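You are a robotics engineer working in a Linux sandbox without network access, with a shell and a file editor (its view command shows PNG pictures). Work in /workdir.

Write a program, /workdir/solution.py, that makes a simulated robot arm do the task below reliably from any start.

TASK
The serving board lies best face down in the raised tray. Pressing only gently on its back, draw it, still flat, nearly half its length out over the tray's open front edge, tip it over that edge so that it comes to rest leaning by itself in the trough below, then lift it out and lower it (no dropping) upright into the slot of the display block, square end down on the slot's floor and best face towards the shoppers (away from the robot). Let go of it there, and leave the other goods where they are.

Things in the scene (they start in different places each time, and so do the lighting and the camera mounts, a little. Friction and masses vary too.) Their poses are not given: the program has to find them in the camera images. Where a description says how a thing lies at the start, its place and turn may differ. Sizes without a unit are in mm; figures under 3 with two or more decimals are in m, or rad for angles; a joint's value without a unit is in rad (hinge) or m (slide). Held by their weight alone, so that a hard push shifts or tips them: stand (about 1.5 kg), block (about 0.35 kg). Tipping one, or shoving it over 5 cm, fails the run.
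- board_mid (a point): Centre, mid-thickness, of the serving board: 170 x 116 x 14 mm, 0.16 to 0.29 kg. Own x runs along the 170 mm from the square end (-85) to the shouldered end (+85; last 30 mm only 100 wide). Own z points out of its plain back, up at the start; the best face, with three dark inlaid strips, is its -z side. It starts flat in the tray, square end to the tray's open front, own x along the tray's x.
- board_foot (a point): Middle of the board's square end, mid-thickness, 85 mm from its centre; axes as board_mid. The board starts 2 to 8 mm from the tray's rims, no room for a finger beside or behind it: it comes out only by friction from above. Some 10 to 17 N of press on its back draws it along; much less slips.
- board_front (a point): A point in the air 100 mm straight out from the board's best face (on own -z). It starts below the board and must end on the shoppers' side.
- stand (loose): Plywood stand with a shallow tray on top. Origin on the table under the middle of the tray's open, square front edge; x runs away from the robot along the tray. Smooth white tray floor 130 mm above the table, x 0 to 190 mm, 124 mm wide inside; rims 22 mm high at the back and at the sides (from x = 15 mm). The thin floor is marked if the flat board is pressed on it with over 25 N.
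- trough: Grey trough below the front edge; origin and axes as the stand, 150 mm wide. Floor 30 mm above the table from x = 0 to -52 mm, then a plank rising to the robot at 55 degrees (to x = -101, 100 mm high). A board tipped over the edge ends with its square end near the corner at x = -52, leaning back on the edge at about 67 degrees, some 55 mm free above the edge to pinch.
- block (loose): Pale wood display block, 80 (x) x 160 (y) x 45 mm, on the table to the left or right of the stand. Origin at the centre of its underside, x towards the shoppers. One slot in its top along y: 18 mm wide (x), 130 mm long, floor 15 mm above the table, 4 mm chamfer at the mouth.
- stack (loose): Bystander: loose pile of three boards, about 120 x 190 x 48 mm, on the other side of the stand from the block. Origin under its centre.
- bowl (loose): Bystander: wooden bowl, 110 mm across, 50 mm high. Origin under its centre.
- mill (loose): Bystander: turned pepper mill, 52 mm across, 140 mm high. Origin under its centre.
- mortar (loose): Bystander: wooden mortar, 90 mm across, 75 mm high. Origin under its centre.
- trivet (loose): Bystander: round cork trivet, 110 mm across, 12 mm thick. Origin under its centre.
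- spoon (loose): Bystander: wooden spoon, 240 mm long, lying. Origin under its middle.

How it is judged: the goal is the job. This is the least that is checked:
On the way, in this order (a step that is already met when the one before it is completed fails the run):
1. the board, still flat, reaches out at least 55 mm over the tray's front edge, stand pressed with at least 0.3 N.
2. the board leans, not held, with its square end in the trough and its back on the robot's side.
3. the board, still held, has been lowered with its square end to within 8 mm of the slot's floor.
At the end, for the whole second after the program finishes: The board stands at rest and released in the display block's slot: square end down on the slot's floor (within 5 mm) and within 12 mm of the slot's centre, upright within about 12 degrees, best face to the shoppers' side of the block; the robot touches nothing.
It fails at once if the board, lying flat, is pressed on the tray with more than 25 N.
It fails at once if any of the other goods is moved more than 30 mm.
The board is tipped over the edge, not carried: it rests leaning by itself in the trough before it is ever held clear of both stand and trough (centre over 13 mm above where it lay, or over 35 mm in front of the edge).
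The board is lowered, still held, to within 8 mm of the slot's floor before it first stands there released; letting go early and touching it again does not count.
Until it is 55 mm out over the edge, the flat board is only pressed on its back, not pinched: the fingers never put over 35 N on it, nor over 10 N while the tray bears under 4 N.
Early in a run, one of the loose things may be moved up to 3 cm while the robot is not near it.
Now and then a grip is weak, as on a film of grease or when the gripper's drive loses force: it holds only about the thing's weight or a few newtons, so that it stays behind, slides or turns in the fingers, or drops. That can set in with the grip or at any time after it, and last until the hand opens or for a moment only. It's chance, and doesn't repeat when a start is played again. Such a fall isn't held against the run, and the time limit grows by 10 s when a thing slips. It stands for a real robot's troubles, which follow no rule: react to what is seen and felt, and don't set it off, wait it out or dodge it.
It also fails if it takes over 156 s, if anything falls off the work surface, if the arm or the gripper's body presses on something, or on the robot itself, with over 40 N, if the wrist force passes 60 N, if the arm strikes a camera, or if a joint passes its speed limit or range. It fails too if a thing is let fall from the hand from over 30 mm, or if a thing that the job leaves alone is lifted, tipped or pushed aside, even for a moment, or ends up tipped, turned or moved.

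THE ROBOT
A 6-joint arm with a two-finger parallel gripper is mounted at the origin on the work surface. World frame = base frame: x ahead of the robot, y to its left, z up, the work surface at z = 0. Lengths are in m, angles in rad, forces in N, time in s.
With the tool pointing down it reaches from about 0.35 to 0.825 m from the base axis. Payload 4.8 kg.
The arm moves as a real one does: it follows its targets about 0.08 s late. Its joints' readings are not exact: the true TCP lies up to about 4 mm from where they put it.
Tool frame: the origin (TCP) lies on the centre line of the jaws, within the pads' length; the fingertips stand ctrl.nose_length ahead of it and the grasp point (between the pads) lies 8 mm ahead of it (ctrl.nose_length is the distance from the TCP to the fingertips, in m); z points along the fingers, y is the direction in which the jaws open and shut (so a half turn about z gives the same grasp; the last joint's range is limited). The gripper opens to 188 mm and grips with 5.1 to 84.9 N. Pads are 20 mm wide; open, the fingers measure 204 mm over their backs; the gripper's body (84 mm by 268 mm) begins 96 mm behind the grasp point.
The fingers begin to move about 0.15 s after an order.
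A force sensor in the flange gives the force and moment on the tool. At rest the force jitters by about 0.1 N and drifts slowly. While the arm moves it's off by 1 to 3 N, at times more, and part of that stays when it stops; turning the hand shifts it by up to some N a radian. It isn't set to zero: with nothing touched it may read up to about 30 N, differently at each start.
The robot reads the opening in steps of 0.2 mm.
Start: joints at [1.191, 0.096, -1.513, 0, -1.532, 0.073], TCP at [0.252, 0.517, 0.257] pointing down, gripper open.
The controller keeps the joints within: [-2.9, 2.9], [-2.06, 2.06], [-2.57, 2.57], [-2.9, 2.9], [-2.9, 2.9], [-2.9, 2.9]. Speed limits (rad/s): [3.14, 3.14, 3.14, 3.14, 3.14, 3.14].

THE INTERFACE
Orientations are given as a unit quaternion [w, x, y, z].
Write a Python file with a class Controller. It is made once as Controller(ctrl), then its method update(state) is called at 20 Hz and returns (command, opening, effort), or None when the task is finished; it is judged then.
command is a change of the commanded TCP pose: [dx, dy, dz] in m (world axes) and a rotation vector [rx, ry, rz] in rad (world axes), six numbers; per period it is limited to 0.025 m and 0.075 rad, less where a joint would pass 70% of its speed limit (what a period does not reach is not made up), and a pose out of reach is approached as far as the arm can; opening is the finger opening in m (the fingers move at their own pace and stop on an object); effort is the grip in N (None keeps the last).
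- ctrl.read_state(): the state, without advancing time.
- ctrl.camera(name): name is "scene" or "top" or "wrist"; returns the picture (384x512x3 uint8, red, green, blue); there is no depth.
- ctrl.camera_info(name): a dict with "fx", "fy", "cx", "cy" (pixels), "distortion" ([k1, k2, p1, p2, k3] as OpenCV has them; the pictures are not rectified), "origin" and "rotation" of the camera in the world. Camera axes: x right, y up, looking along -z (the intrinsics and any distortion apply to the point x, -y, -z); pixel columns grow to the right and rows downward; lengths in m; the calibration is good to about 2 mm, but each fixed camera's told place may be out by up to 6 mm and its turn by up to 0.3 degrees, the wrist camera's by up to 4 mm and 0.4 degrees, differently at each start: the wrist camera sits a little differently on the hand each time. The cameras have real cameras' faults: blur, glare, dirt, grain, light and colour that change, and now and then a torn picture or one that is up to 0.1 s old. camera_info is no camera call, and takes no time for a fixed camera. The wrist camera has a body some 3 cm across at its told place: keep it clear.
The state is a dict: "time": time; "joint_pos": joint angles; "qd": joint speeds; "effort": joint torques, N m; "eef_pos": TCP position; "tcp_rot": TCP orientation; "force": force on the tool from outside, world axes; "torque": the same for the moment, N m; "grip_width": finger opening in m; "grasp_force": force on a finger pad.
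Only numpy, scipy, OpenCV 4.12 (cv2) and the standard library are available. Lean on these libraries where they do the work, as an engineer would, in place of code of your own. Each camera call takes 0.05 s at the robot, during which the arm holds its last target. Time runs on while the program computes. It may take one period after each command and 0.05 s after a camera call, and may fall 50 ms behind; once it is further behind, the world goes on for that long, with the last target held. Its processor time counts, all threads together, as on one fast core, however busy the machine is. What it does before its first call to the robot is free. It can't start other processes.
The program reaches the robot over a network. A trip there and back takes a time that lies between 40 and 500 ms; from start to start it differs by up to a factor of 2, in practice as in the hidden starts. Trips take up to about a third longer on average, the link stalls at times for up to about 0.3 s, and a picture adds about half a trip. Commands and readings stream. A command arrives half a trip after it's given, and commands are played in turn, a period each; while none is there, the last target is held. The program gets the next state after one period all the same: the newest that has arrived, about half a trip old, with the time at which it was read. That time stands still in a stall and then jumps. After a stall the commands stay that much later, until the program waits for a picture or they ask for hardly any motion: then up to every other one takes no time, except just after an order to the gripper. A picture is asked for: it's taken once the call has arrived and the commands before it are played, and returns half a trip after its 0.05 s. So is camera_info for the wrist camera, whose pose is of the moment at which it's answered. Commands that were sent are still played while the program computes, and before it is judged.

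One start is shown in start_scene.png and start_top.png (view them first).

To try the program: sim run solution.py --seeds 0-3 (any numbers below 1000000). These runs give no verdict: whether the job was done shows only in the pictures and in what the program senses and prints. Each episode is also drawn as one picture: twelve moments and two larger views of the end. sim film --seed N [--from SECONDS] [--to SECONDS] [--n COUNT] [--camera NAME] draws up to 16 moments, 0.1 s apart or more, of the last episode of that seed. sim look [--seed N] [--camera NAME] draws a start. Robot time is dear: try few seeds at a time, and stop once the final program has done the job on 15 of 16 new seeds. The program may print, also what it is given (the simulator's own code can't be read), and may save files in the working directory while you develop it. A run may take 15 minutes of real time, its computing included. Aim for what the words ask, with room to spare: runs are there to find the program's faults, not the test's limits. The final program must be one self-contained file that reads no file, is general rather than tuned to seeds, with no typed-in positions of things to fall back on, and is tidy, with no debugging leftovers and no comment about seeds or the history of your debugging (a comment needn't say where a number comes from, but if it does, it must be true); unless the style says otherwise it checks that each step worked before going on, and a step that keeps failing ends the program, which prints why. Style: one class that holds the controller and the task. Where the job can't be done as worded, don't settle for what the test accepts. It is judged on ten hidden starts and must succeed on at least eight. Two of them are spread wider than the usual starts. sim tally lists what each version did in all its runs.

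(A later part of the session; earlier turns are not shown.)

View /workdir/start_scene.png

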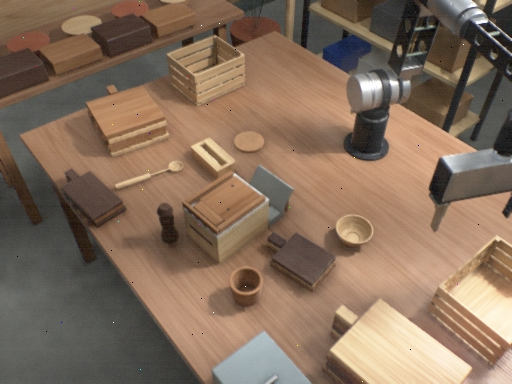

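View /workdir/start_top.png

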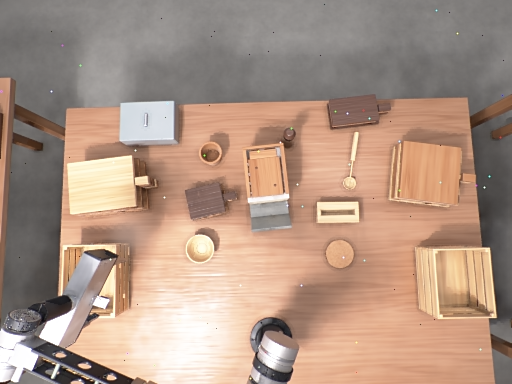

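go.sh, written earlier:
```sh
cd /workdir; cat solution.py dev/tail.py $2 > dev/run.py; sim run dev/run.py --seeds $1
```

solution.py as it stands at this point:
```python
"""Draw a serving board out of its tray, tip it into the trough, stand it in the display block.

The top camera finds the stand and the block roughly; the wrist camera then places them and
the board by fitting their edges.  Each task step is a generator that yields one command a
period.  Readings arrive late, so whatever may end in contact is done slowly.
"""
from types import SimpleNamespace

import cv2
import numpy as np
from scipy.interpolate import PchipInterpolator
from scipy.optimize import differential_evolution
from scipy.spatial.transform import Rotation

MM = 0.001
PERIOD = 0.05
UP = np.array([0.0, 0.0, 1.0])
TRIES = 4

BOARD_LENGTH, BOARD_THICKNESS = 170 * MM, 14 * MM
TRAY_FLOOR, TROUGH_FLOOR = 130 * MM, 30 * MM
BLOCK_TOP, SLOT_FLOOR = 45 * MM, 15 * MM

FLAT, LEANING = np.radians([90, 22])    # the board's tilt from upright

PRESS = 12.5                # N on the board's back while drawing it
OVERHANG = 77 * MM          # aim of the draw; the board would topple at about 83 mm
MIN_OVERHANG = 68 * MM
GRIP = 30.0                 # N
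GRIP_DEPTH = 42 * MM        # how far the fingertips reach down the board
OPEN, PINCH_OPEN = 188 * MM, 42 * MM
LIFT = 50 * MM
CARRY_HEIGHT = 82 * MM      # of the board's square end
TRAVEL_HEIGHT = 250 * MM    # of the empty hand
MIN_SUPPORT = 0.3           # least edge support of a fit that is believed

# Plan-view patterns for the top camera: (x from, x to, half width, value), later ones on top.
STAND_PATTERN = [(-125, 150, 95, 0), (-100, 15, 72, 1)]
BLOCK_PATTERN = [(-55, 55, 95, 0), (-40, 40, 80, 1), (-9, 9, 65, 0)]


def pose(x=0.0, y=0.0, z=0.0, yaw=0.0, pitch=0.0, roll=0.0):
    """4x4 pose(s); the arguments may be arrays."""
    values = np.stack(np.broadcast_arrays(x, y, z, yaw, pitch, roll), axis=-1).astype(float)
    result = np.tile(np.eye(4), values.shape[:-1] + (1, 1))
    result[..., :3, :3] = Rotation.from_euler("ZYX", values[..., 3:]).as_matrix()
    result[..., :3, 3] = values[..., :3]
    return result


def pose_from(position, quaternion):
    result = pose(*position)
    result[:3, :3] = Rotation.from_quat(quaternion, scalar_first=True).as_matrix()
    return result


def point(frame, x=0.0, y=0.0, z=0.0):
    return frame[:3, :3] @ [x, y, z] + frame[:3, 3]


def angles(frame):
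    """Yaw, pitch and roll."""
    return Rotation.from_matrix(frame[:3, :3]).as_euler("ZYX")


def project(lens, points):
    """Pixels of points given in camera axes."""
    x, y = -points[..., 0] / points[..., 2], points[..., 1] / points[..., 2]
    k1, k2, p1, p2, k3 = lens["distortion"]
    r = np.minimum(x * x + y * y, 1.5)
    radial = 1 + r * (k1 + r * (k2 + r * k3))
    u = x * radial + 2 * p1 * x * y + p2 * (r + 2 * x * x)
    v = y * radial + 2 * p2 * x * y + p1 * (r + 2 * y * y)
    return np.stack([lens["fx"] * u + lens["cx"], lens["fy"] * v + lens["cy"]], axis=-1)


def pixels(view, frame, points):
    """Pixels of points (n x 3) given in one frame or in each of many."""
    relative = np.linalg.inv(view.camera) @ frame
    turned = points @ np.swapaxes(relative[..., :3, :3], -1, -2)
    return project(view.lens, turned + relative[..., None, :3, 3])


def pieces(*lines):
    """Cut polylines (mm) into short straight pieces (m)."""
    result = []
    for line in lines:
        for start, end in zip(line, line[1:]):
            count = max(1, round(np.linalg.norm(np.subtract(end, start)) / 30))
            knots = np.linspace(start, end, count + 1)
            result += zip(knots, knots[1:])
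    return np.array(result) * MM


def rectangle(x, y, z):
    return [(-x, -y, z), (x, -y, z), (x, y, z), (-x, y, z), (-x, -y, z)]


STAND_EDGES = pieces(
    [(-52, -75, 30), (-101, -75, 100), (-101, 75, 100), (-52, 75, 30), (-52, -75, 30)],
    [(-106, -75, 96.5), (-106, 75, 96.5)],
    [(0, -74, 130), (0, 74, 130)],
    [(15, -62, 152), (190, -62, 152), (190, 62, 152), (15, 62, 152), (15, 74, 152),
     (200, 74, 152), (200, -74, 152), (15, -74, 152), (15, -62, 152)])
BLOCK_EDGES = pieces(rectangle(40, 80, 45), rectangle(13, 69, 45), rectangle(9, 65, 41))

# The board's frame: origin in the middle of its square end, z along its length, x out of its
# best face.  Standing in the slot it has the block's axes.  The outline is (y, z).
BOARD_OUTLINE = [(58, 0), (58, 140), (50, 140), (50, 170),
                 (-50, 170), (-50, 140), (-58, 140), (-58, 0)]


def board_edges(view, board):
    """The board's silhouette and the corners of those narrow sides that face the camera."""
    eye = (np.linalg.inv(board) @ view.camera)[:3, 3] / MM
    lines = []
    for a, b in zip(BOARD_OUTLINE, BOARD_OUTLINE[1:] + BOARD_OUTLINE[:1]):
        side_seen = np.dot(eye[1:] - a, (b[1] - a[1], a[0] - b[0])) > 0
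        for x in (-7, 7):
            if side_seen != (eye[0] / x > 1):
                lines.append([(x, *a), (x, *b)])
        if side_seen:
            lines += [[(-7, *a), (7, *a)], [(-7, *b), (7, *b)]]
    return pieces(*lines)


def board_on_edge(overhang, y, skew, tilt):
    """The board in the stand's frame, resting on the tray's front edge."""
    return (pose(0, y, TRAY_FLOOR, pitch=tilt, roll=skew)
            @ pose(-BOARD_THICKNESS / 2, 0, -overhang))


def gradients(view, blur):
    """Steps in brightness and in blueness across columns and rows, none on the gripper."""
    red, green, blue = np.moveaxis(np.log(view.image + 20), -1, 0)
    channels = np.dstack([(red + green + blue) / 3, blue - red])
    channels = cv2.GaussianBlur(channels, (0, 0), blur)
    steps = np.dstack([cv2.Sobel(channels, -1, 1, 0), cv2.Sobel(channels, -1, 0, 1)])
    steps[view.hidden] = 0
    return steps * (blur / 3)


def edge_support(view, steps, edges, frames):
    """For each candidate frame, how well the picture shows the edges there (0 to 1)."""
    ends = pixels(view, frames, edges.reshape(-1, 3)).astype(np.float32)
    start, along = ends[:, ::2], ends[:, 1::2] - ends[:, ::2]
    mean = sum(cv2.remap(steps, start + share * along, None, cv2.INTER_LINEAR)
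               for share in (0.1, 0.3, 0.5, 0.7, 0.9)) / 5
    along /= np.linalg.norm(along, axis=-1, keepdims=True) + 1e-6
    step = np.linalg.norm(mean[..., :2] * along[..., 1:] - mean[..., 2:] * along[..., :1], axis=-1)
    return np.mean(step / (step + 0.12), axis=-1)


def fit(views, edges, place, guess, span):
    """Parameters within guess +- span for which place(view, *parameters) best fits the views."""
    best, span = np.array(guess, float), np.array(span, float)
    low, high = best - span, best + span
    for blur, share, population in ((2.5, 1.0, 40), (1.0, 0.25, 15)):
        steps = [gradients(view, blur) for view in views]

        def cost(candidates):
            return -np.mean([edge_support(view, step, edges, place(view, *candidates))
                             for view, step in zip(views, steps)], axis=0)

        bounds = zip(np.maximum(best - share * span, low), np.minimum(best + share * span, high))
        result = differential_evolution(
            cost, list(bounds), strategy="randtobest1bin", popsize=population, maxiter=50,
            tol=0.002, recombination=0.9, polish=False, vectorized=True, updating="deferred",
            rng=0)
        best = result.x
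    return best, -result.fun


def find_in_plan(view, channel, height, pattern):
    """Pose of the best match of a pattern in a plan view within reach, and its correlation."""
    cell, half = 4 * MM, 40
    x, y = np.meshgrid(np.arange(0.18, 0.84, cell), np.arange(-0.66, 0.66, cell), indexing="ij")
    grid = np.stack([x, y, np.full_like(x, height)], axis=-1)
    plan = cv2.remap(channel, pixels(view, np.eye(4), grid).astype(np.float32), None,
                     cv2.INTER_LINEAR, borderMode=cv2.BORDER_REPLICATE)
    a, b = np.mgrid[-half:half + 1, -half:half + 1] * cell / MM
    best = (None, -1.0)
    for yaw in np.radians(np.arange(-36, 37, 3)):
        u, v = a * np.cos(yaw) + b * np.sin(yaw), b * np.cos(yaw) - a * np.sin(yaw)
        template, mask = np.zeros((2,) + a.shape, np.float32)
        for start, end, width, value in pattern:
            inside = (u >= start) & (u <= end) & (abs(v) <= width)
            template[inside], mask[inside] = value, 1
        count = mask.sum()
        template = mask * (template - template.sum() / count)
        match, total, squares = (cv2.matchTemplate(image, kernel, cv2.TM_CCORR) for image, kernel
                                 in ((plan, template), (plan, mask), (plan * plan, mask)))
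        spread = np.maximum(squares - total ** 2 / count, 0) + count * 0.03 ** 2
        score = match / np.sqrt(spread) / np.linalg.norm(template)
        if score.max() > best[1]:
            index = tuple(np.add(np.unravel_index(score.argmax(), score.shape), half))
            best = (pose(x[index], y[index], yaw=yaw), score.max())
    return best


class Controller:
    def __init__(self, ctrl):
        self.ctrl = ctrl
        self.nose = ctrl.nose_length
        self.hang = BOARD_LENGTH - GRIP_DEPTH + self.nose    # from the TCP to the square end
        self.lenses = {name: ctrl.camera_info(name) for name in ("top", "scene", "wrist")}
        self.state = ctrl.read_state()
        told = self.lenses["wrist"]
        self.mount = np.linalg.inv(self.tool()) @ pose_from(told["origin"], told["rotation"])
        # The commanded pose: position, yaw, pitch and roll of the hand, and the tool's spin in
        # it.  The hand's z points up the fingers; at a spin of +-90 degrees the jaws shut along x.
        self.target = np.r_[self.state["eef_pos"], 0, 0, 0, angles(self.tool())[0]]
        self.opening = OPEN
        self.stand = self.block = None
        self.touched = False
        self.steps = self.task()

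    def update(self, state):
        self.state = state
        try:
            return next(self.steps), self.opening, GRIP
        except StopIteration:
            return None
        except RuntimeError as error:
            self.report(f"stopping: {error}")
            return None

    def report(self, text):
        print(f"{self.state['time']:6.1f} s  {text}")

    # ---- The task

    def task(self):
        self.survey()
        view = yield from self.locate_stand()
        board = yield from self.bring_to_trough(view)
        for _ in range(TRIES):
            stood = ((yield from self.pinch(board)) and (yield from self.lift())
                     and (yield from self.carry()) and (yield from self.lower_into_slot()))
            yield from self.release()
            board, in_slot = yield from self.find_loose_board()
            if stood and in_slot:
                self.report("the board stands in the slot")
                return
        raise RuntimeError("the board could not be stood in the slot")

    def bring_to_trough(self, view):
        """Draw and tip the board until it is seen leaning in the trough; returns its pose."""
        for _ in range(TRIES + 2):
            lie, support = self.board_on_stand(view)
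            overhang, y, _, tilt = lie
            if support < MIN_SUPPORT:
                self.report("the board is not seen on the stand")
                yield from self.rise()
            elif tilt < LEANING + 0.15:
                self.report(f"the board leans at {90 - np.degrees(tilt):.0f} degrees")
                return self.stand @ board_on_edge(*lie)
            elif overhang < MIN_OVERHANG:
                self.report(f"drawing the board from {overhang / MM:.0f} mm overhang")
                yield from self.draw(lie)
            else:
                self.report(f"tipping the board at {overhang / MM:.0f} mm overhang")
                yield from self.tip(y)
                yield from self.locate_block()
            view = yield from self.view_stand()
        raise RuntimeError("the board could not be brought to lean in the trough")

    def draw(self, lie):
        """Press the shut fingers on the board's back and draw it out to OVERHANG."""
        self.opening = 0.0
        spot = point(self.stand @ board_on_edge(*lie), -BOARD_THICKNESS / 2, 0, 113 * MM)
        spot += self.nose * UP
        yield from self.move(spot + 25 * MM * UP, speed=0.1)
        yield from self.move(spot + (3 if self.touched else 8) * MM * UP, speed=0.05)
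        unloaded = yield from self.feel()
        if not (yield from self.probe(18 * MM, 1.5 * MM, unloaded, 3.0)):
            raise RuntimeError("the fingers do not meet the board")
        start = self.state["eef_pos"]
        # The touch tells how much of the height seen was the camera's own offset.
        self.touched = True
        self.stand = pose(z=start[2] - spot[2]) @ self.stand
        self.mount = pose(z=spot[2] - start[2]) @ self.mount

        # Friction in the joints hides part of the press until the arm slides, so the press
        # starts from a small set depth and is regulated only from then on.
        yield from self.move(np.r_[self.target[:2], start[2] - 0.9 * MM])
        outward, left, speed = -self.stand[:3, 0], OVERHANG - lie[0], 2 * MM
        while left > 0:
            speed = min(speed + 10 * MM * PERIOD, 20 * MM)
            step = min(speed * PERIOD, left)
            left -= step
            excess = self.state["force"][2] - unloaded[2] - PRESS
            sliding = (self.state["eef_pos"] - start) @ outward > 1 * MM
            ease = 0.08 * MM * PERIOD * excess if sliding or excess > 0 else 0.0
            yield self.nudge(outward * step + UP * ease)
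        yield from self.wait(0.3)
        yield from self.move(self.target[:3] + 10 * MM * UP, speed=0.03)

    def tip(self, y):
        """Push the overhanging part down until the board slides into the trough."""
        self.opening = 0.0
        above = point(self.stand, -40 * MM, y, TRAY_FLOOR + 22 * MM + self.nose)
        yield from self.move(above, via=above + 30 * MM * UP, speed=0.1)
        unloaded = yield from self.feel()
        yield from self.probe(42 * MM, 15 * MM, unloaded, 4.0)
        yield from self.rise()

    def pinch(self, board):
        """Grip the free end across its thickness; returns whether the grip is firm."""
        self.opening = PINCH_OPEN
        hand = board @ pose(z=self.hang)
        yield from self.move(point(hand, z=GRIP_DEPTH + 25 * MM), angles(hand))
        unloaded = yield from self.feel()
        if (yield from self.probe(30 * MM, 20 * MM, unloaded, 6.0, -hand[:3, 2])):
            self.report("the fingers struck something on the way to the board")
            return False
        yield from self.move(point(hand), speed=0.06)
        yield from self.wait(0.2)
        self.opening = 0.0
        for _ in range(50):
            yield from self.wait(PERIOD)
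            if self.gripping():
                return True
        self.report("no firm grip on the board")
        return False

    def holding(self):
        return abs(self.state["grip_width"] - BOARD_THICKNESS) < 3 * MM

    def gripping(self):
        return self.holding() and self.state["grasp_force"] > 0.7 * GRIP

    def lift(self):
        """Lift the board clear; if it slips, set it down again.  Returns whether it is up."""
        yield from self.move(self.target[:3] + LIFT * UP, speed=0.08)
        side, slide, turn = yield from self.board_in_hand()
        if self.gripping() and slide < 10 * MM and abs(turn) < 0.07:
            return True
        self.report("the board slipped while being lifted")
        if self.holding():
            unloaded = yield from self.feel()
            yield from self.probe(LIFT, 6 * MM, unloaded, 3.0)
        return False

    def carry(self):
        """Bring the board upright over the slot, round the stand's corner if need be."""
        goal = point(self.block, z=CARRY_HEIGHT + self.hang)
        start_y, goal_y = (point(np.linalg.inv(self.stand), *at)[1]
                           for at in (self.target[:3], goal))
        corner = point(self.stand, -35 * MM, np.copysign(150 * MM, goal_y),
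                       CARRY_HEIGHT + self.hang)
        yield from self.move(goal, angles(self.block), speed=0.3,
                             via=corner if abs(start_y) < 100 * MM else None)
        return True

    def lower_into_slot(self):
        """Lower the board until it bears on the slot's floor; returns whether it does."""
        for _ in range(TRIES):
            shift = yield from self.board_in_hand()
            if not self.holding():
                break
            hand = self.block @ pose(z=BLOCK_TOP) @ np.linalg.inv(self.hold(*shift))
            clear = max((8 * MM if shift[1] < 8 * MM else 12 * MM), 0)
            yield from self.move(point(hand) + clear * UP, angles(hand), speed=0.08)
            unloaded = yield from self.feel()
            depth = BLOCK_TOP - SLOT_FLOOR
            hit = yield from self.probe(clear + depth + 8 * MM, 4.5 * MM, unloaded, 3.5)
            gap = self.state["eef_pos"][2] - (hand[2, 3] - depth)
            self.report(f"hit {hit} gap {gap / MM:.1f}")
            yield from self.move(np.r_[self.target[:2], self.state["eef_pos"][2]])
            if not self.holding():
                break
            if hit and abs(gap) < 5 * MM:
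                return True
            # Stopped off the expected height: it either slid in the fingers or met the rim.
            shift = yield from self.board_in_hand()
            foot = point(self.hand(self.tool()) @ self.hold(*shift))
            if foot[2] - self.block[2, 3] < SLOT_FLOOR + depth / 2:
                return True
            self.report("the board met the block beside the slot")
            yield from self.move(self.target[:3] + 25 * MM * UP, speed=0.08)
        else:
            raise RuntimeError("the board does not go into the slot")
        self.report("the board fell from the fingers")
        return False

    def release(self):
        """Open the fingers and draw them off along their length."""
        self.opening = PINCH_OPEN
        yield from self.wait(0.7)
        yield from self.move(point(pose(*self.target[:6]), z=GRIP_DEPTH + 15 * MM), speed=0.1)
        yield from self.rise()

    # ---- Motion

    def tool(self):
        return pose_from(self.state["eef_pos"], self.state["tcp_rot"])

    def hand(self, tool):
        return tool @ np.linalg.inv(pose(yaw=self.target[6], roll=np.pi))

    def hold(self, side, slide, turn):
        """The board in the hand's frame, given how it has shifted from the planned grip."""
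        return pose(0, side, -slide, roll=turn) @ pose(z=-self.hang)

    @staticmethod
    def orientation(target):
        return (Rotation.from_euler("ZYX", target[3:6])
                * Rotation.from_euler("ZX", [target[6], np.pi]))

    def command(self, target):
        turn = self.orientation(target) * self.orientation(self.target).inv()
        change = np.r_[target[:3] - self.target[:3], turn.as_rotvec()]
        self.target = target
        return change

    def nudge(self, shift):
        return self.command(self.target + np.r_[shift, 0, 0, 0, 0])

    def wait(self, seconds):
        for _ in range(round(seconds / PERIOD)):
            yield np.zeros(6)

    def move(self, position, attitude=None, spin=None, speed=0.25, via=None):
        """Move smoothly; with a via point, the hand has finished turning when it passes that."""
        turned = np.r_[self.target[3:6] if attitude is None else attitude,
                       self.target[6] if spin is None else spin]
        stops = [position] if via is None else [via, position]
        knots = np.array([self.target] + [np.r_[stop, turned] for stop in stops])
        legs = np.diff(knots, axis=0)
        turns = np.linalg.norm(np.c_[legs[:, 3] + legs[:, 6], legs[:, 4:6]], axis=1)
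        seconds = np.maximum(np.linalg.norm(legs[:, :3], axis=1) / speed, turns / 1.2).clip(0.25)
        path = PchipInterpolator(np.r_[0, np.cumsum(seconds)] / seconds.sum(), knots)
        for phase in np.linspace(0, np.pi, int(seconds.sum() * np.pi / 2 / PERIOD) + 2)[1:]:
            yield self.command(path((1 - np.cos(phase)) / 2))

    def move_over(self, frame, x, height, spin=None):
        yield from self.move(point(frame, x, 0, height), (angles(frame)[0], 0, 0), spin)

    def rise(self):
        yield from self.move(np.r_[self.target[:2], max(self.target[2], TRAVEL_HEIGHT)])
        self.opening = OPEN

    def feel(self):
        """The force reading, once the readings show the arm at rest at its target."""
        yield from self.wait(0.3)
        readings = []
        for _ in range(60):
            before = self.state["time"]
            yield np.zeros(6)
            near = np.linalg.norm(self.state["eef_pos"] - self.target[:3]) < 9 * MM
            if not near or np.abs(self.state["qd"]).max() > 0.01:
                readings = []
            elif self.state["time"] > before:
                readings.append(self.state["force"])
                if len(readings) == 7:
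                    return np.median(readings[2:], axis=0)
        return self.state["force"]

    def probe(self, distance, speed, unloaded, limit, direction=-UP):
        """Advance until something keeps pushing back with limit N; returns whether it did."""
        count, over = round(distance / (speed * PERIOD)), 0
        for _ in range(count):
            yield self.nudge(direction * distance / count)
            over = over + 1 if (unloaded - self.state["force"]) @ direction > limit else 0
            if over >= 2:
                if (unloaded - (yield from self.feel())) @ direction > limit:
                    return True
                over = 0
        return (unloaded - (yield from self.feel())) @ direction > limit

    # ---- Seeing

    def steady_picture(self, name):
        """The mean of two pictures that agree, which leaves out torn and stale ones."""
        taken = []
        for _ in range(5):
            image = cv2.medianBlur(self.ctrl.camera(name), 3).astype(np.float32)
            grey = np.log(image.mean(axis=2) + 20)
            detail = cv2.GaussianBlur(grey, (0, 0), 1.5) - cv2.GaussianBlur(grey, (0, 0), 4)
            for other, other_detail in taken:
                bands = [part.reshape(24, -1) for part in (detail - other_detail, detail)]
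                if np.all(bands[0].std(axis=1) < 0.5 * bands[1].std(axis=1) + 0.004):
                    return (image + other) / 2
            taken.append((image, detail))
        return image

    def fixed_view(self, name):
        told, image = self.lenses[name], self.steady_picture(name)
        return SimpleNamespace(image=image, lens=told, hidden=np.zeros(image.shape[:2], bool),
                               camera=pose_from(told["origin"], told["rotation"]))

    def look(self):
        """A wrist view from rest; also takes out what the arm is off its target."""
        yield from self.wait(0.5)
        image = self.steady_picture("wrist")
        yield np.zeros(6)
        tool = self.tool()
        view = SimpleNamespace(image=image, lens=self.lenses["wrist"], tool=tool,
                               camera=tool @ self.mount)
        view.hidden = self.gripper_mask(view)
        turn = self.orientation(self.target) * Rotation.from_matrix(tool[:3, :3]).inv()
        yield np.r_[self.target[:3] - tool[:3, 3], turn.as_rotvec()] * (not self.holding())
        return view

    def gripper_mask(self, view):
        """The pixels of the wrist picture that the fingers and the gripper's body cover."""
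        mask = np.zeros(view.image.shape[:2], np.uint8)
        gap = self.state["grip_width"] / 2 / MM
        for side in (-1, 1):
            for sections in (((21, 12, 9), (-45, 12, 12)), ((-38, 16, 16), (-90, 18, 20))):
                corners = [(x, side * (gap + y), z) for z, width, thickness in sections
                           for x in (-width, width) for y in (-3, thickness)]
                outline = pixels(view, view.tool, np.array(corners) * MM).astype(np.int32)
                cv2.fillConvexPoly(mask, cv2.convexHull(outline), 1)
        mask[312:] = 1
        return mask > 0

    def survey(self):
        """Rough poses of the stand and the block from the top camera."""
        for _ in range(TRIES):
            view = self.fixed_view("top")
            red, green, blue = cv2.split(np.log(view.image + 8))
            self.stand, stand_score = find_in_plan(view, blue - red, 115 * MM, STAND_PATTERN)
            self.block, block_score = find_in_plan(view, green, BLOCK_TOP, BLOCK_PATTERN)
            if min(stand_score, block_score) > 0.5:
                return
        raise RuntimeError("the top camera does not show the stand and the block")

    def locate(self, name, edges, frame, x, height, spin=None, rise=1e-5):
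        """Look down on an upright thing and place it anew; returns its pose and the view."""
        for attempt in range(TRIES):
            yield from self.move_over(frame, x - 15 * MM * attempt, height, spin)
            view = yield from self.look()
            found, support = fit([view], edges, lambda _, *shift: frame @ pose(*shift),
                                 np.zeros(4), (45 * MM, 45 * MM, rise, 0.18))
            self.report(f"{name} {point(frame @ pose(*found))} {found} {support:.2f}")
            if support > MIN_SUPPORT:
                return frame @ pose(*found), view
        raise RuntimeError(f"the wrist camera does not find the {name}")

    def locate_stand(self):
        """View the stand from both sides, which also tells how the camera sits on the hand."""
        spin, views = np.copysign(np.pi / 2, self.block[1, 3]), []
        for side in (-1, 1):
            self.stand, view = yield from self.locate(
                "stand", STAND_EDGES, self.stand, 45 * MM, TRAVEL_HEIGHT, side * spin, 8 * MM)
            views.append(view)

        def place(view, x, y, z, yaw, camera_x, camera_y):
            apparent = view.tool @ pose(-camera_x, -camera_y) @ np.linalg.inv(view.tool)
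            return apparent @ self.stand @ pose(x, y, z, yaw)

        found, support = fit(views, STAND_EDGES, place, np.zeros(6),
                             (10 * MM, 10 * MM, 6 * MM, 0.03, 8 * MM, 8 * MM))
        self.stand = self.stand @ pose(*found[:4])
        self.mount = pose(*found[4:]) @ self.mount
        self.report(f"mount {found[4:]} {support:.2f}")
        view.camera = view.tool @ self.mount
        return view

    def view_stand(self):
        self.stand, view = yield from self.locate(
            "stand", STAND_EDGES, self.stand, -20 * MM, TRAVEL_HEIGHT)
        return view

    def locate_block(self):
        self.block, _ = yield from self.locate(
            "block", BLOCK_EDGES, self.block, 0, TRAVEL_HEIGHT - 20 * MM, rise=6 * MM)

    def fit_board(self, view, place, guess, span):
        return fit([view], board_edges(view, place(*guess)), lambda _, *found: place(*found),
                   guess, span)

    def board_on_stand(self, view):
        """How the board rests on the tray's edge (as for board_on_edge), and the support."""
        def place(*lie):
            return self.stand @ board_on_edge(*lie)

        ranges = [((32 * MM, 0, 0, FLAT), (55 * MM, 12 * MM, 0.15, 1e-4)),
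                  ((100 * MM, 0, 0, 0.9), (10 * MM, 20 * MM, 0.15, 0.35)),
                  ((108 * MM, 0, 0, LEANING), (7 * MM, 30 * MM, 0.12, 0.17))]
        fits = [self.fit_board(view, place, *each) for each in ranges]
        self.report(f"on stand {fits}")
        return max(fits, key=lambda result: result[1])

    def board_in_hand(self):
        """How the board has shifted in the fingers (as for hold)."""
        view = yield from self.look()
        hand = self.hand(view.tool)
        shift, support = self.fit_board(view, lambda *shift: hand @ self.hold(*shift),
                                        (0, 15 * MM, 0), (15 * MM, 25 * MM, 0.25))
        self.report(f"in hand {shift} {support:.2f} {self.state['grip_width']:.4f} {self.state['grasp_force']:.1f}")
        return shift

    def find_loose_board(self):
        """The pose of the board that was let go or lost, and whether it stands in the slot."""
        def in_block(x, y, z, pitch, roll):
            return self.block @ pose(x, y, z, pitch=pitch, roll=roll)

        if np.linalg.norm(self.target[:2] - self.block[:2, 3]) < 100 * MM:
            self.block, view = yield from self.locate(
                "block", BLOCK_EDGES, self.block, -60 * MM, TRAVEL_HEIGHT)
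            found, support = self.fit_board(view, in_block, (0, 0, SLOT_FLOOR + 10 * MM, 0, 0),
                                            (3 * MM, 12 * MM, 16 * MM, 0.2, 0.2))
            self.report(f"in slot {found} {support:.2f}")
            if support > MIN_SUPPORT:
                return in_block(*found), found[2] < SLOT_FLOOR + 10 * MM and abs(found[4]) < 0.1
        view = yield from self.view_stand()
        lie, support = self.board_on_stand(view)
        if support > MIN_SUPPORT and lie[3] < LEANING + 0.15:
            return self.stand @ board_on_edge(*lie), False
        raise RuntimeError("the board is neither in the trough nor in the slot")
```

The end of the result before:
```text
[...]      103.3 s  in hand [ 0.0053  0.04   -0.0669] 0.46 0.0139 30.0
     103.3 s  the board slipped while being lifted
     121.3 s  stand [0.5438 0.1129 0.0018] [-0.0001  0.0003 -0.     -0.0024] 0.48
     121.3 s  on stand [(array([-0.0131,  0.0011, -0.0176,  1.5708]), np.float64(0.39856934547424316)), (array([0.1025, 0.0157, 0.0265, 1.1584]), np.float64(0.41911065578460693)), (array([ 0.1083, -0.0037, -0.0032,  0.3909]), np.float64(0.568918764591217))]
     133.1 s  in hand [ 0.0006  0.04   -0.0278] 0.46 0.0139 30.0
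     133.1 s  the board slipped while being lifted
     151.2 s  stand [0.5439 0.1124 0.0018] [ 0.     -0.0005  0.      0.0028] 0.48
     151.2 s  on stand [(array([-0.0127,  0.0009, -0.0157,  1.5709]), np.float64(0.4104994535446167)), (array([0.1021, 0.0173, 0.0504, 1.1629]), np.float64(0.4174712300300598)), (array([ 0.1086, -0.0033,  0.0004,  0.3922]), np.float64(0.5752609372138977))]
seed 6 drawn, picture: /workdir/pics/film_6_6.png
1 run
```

```bash
cd /workdir; ls -la data; ulimit -a | grep file; rm -f data/r6.pkl; sim film --seed 6 --from 98 --to 103 --n 4 --camera wrist; sim film --seed 6 --from 20 --to 42 --n 12 --camera wrist
python3 - <<'E'
import pickle,numpy as np,cv2
from types import SimpleNamespace
o=[]
for k in (4,5):
    d=pickle.load(open(f'data/r{k}.pkl','rb'))
    im=d['views'][5]['view'].image.astype(np.uint8)[...,::-1]
    o.append(cv2.resize(im[90:330,190:320],None,fx=4,fy=4,interpolation=cv2.INTER_CUBIC))
    qd=np.array([np.abs(l[0]['qd']).max() for l in d['log']]);t=np.array([l[0]['time'] for l in d['log']])
    print(np.round(qd[(t>18.5)&(t<20.5)],3))
cv2.imwrite('pics/m.png',np.hstack(o))
E
```

View /workdir/pics/m.png

```text
total 152796
drwxr-xr-x 2 agent agent     4096 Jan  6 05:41 .
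drwxr-xr-x 6 agent agent     4096 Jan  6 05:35 ..
-rw-r--r-- 1 agent agent  8203027 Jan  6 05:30 e2.pkl
-rw-r--r-- 1 agent agent  1771155 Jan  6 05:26 p0.pkl
-rw-r--r-- 1 agent agent  1771155 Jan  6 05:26 p1.pkl
-rw-r--r-- 1 agent agent 34568740 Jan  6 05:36 r4.pkl
-rw-r--r-- 1 agent agent 35143474 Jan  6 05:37 r5.pkl
-rw-r--r-- 1 agent agent 67108864 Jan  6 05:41 r6.pkl
-rw-r--r-- 1 agent agent  7879765 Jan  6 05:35 rx.pkl
core file size              (blocks, -c) 0
file size                   (blocks, -f) unlimited
open files                          (-n) 20000
file locks                          (-x) unlimited
picture: /workdir/pics/part_0_6.png
picture: /workdir/pics/part_1_6.png
[0.068 0.052 0.028 0.011 0.005 0.003 0.002 0.002 0.001 0.002 0.002 0.001
 0.001 0.001 0.001 0.001 0.002 0.001 0.001 0.001 0.001 0.001 0.001 0.001
 0.001 0.001 0.001 0.002 0.002 0.003 0.01  0.004 0.005 0.003 0.004 0.003
 0.003 0.003 0.003 0.009 0.008]
[0.138 0.12  0.074 0.053 0.032 0.01  0.005 0.005 0.005 0.024 0.026 0.084
 0.084 0.079 0.074 0.069 0.055 0.017 0.011 0.005 0.003 0.002 0.001 0.002
 0.001 0.001 0.002 0.002 0.001 0.001 0.    0.002 0.002 0.001 0.001 0.002
 0.001 0.002 0.001]
```

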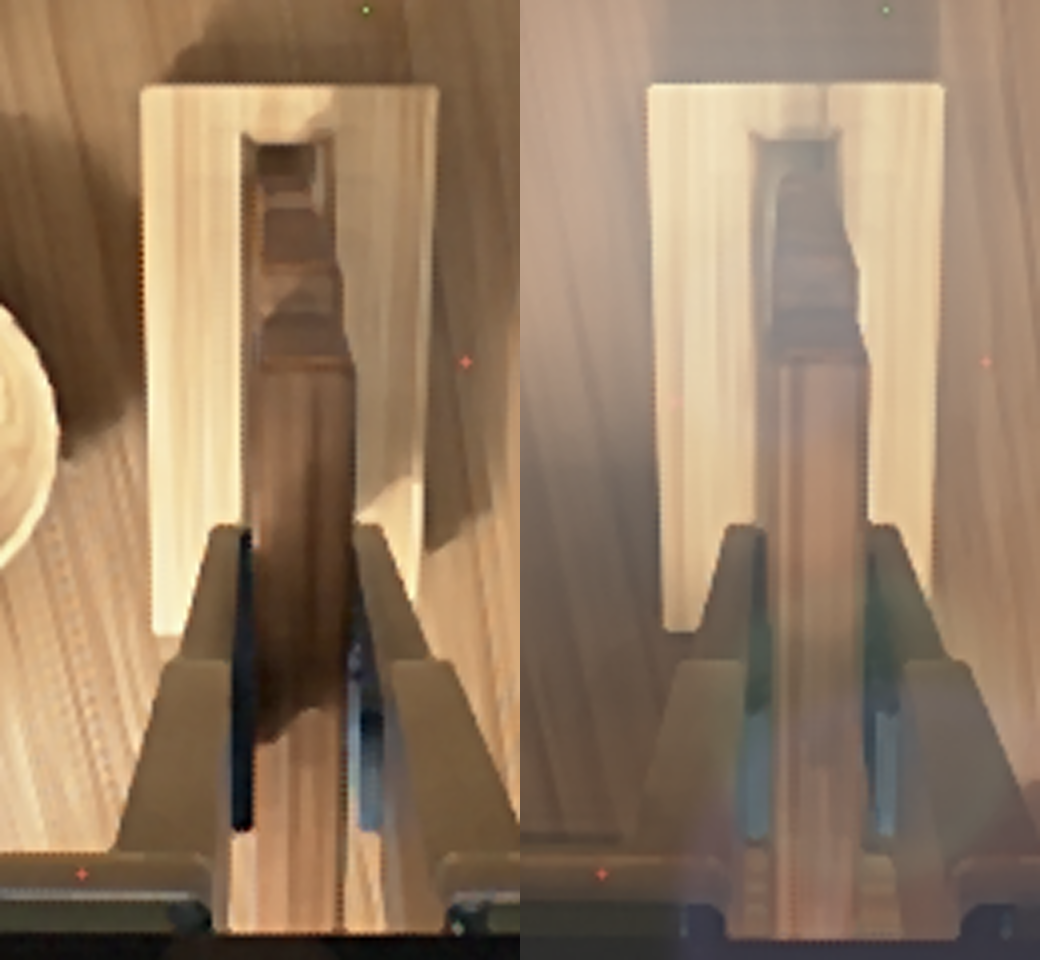

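View /workdir/pics/part_0_6.png

View /workdir/pics/part_1_6.png

View /workdir/pics/film_6_6.png

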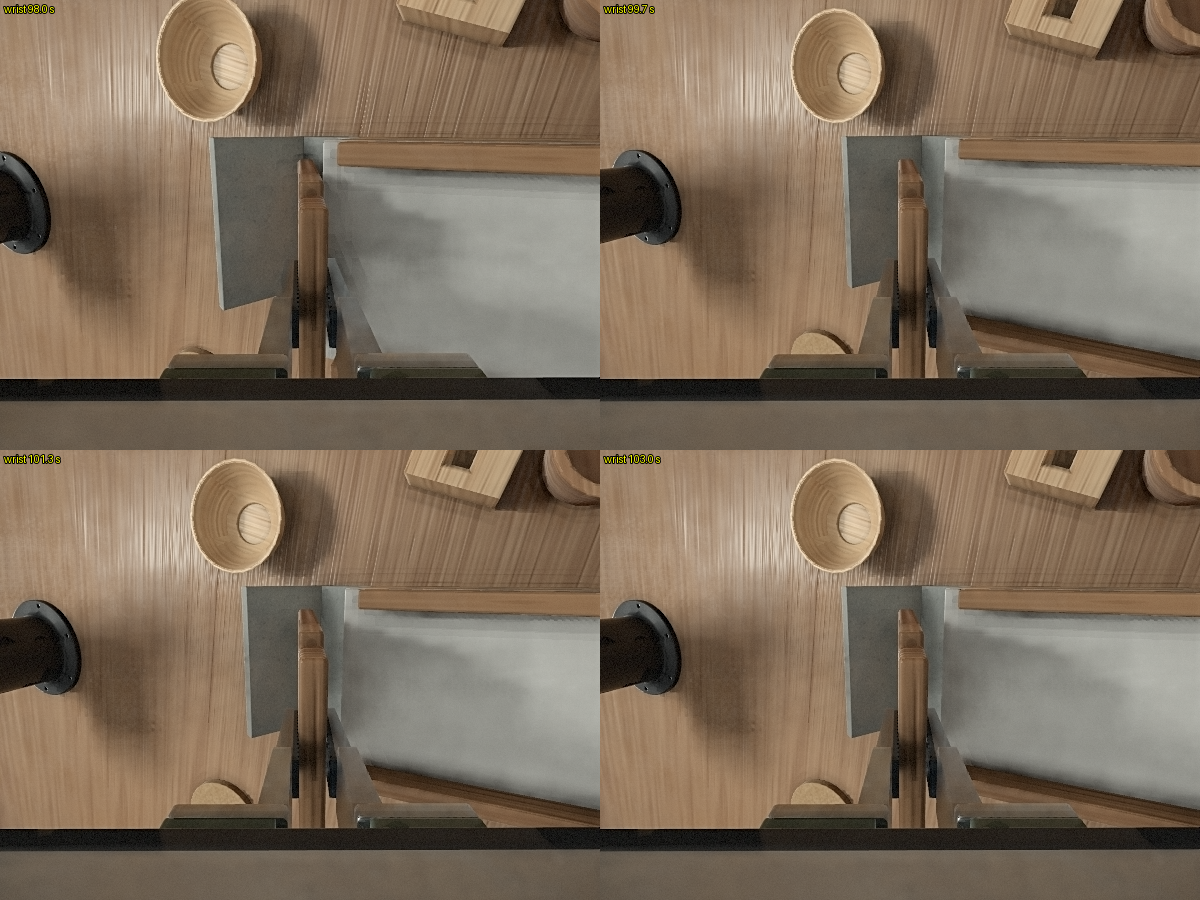

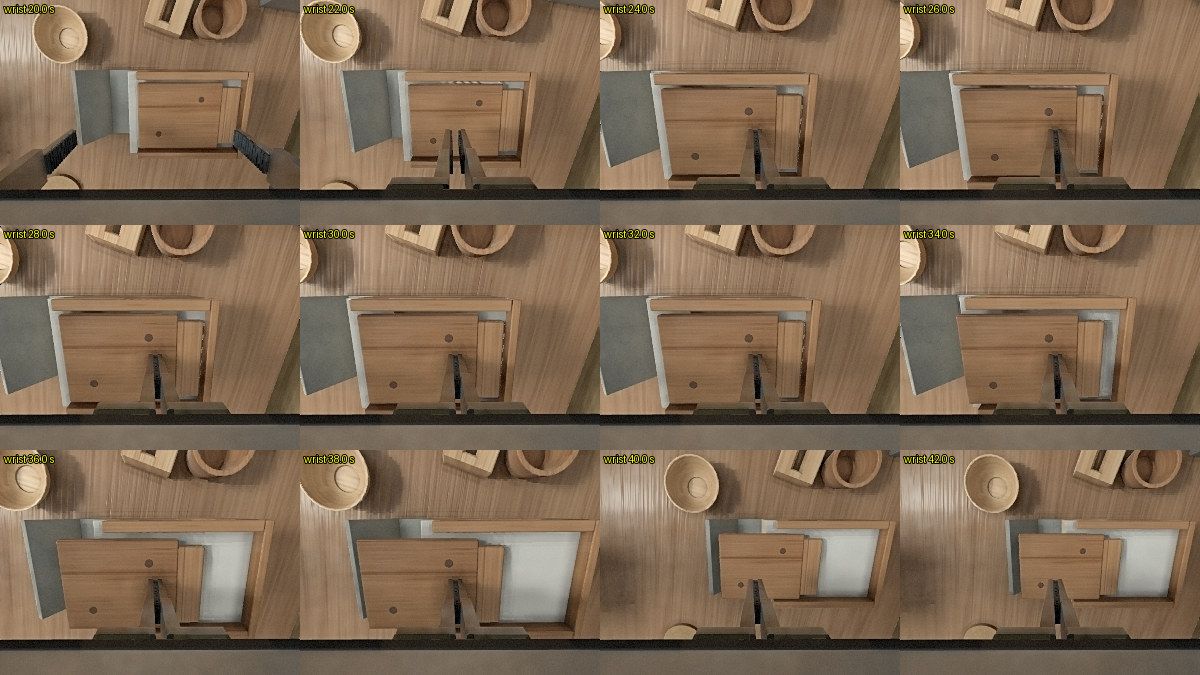

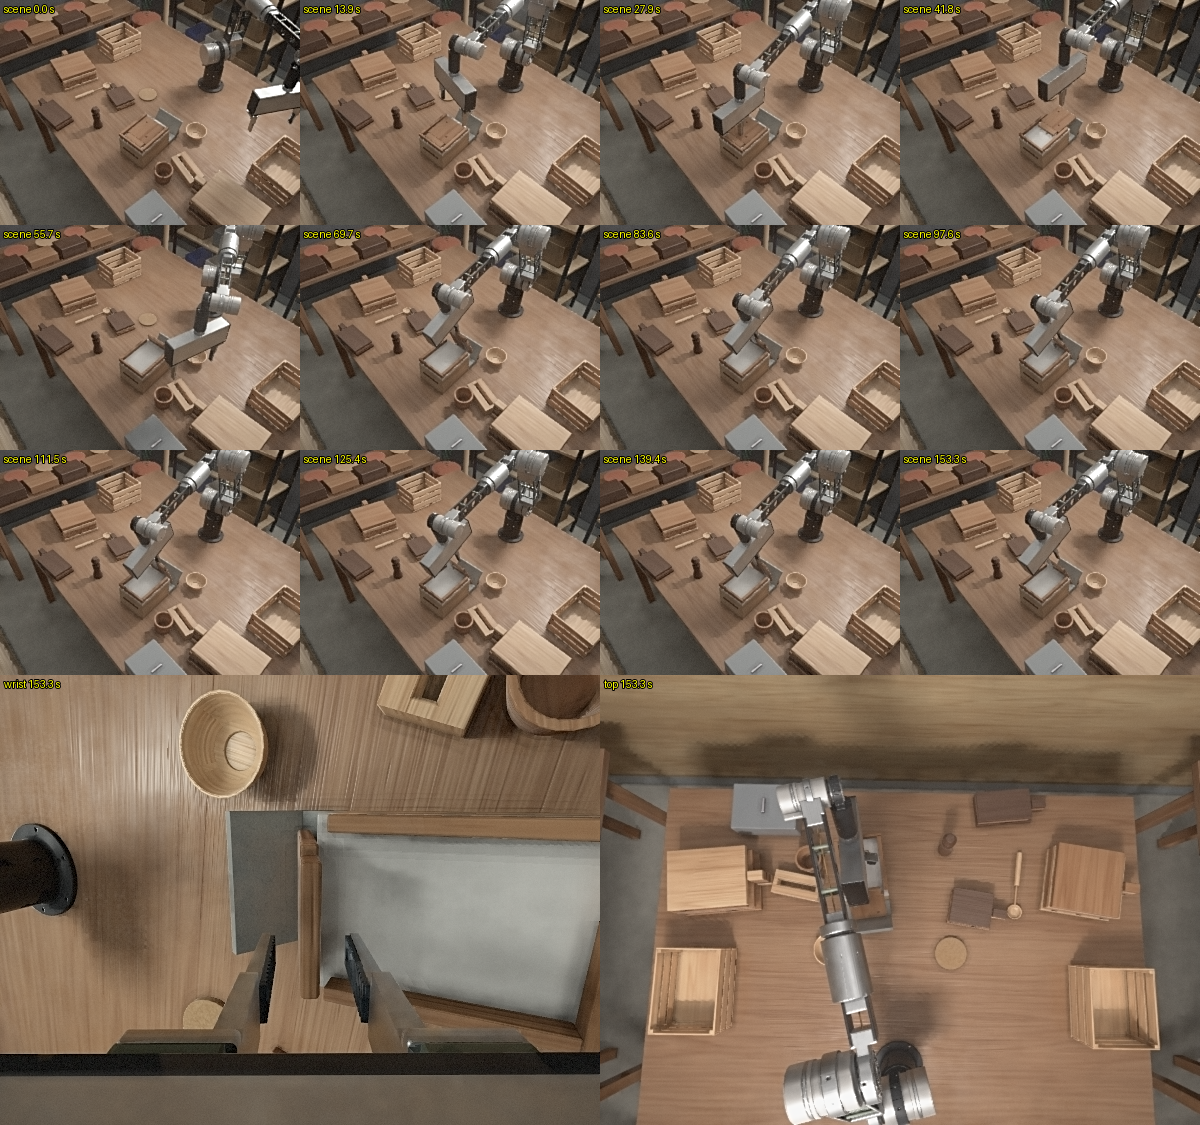

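```bash
cd /workdir; rm data/rx.pkl; python3 - <<'E'
s=open('solution.py').read()
def sub(a,b,new):
    global s
    i=s.index(a);j=s.index(b,i) if b else len(s);s=s[:i]+new+s[j:]
def rep(a,b):
    global s
    assert a in s,a
    s=s.replace(a,b)
rep("LIFT = 50 * MM\nCARRY_HEIGHT = 82 * MM      # of the board's square end","LIFT = 55 * MM\nCARRY_HEIGHT = 88 * MM      # of the square end; clears the block however far the board slides")
rep("        yield from self.move(spot + 25 * MM * UP, speed=0.1)\n        yield from self.move(spot + (3 if self.touched else 8) * MM * UP, speed=0.05)\n",
"        above = np.r_[spot[:2], TRAY_FLOOR + BOARD_THICKNESS + self.nose + 6 * MM]\n        yield from self.move(above, via=above + 25 * MM * UP, speed=0.07)\n")
rep("self.probe(18 * MM, 1.5","self.probe(13 * MM, 1.5")
rep("        self.touched = True\n","");rep("        self.touched = False\n","")
rep("        # The touch tells","        self.report(f'touch {start[2] - .163:.4f}')\n        # The touch tells")
rep("turns / 1.2","turns / 1.35")
sub("        yield from self.move(point(hand, z=GRIP_DEPTH + 25","    def holding",'''        yield from self.move(point(hand, z=GRIP_DEPTH + 25 * MM), angles(hand), speed=0.12)
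        yield from self.wait(0.4)
        yield from self.move(point(hand), speed=0.08)
        yield from self.wait(0.3)
        self.opening = 0.0
        for _ in range(50):
            yield from self.wait(PERIOD)
            if self.gripping():
                return True
        self.report("no firm grip on the board")
        return False

''')
sub("        yield from self.move(self.target[:3] + LIFT * UP",'        self.report("the board slipped while','''        before = yield from self.look()
        yield from self.move(self.target[:3] + LIFT * UP, speed=0.08)
        after = yield from self.look()
        if self.gripping() and not self.moved_in_hand(before, after):
            return True
''')
rep("def probe(self, distance, speed, unloaded, limit, direction=-UP):","def probe(self, distance, speed, unloaded, limit):")
sub('        """Advance until something keeps','    # ---- Seeing','''        """Go down until something keeps pushing back with limit N; returns whether it did."""
        count, over = round(distance / (speed * PERIOD)), 0
        for _ in range(count):
            yield self.nudge(-UP * distance / count)
            over = over + 1 if (self.state["force"] - unloaded)[2] > limit else 0
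            if over >= 2:
                if ((yield from self.feel()) - unloaded)[2] > limit:
                    return True
                over = 0
        return ((yield from self.feel()) - unloaded)[2] > limit

''')
sub("    def board_in_hand","    def find_loose",'''    def moved_in_hand(self, before, after):
        """Whether the held board's shoulder has moved between two wrist views."""
        camera_side = np.sign(self.target[6])
        corners = [(x, y * camera_side, z) for x in (-4, 4) for y, z in ((58, 100), (46, 170))]
        board = self.hand(before.tool) @ self.hold(0, 0, 0)
        outline = pixels(before, board, np.array(corners) * MM).round().astype(int)
        (left, top), (right, bottom) = outline.min(axis=0), outline.max(axis=0)
        old, new = (np.gradient(np.log(view.image[:, left:right] + 20).mean(axis=(1, 2)))
                    for view in (before, after))
        match = cv2.matchTemplate(new[top - 15:bottom + 15, None], old[top:bottom, None],
                                  cv2.TM_CCOEFF_NORMED)
        self.report(f"moved {match.argmax() - 15} {match.max():.2f} {match[15]} {outline.min(0)} {outline.max(0)}")
        return abs(match.argmax() - 15) > 1

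    def board_in_hand(self):
        """How the board has shifted in the fingers (as for hold), with the block in view."""
        yield from self.wait(0.4)
        view = self.fixed_view("scene")
        yield from self.wait(PERIOD)
        # The block's place is known better than the camera's, so it corrects the camera.
        offset, s0 = fit([view], BLOCK_EDGES, lambda _, x, y: pose(x, y) @ self.block,
                        (0, 0), (22 * MM, 22 * MM))
        view.camera = pose(*-offset) @ view.camera
        hand = self.hand(self.tool())
        shift, support = self.fit_board(view, lambda *shift: hand @ self.hold(*shift),
                                        (0, 18 * MM, 0), (10 * MM, 24 * MM, 0.3))
        self.report(f"in hand {shift} {support:.2f} offset {offset} {s0:.2f} {self.state['grip_width']:.4f} {self.state['grasp_force']:.1f}")
        return shift

''')
open('solution.py','w').write(s)
E
cat > dev/tail.py <<'E'

import pickle, os, time, copy
np.set_printoptions(precision=4, suppress=True, linewidth=150, legacy='1.25')
_fit = fit
FITS = []
def small(v):
    if not hasattr(v, 'u8'): v.u8 = v.image.round().astype(np.uint8)
    return v.u8
def fit(views, edges, place, guess, span, *a, **k):
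    t = time.process_time()
    best, sup = _fit(views, edges, place, guess, span, *a, **k)
    for v in views:
        FITS.append((small(v), v.hidden, pixels(v, place(v, *best), edges.reshape(-1, 3)), sup, time.process_time() - t))
    return best, sup
class Tap:
    def __init__(s, c): s.c = c; s.nose_length = c.nose_length; s.n = 0; s.camera_info = c.camera_info; s.read_state = c.read_state
    def camera(s, n):
        s.n += 1; return s.c.camera(n)
_C = Controller
class Controller(_C):
    def __init__(s, c):
        s.log = []; s.views = []; s.lines = []
        super().__init__(Tap(c))
    def report(s, t):
        s.lines.append((s.state['time'], t)); super().report(t)
    def keep(s, v, name):
        s.views.append(dict(name=name, image=small(v), view={k: x for k, x in vars(v).items() if k not in ('image', 'u8')}, stand=s.stand, block=s.block, state=s.state, mount=s.mount, target=s.target.copy()))
        return v
    def look(s, *a, **k):
        return s.keep((yield from super().look(*a, **k)), 'wrist')
    def fixed_view(s, name):
        return s.keep(super().fixed_view(name), name)
    def update(s, st):
        r = super().update(st)
        s.log.append((st, s.target.copy(), s.opening))
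        if r is None or (st['time'] > 150 and not hasattr(s, 'saved')):
            s.saved = 1
            f = f'/workdir/data/r{len(os.listdir("/workdir/data")) + 1}.pkl'
            pickle.dump(dict(log=s.log, views=s.views, fits=FITS, lines=s.lines, lenses=s.lenses), open(f, 'wb'))
            print(f, 'pictures', s.ctrl.n, 'looks', len(s.views))
        return r
E
cat > dev/inj1.py <<'E'
_C2 = Controller
class Controller(_C2):
    def pinch(s, board):   # deliberately shallow, off-centre, turned grip
        return (yield from super().pinch(board @ np.linalg.inv(s.hold(.004, .020, .06)) @ pose(z=-s.hang)))
E
bash dev/go.sh 9 dev/inj1.py
```

```text
seed 9: stopped at 81.27 s: the force at the wrist passed 60 N (81.27 s, 1.65 s of it while the program computed)
  peaks (forces smoothed over 0.04 s; joint_speed as a share of its limit): {'wrist_N': 60.48, 'joint_speed': 0.43}
  printed:
       8.3 s  stand [0.5583 0.1163 0.001 ] [-0.0016  0.0006  0.001   0.031 ] 0.59
      13.8 s  stand [0.5522 0.1142 0.0009] [-0.0064 -0.001  -0.      0.0011] 0.56
      13.8 s  mount [-0.0005 -0.0032] 0.57
      13.8 s  on stand [(array([-0.0157, -0.0029, -0.0044,  1.5707]), 0.6290149092674255), (array([ 0.0954, -0.0159, -0.0525,  1.234 ]), 0.3323652148246765), (array([ 0.1046, -0.0222,  0.0618,  0.3617]), 0.43025919795036316)]
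      13.8 s  drawing the board from -16 mm overhang
      22.8 s  touch 0.0019
      31.8 s  stand [0.5558 0.116  0.0019] [ 0.0008  0.0007  0.     -0.0004] 0.47
      31.8 s  on stand [(array([ 0.0762, -0.0037,  0.0002,  1.5708]), 0.5625091791152954), (array([ 0.0994, -0.0161, -0.0197,  0.9352]), 0.4364336133003235), (array([ 0.1038, -0.0058,  0.1149,  0.4387]), 0.34410199522972107)]
      31.8 s  tipping the board at 76 mm overhang
      42.5 s  block [ 0.5471 -0.1908 -0.0012] [ 0.0152  0.0004 -0.0012  0.014 ] 0.64
      46.3 s  stand [0.555  0.1156 0.0019] [-0.0008 -0.0002  0.      0.0008] 0.46
      46.3 s  on stand [(array([-0.0136, -0.0015,  0.0203,  1.5709]), 0.3931674063205719), (array([ 0.1055, -0.0158, -0.0334,  1.2429]), 0.40822359919548035), (array([ 0.107 , -0.0043,  0.0001,  0.3818]), 0.4968394935131073)]
      46.3 s  the board leans at 68 degrees
      54.9 s  moved 0 0.97 [0.9718] [258 140] [275 178]
      58.2 s  in hand [0.0021 0.042  0.0421] 0.61 offset [-0.0015  0.01  ] 0.55 0.0139 29.9
      71.6 s  hit False gap -8.0
      73.6 s  in hand [0.0074 0.0245 0.1526] 0.57 offset [0.0016 0.0003] 0.57 0.0139 29.9
      77.8 s  block [ 0.5483 -0.1912 -0.0013] [ 0.0011 -0.0004 -0.     -0.0039] 0.53
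      77.8 s  in slot [-0.0021 -0.0076  0.009  -0.1219  0.1028] 0.54
seed 9 drawn, picture: /workdir/pics/film_7_9.png
1 run
```

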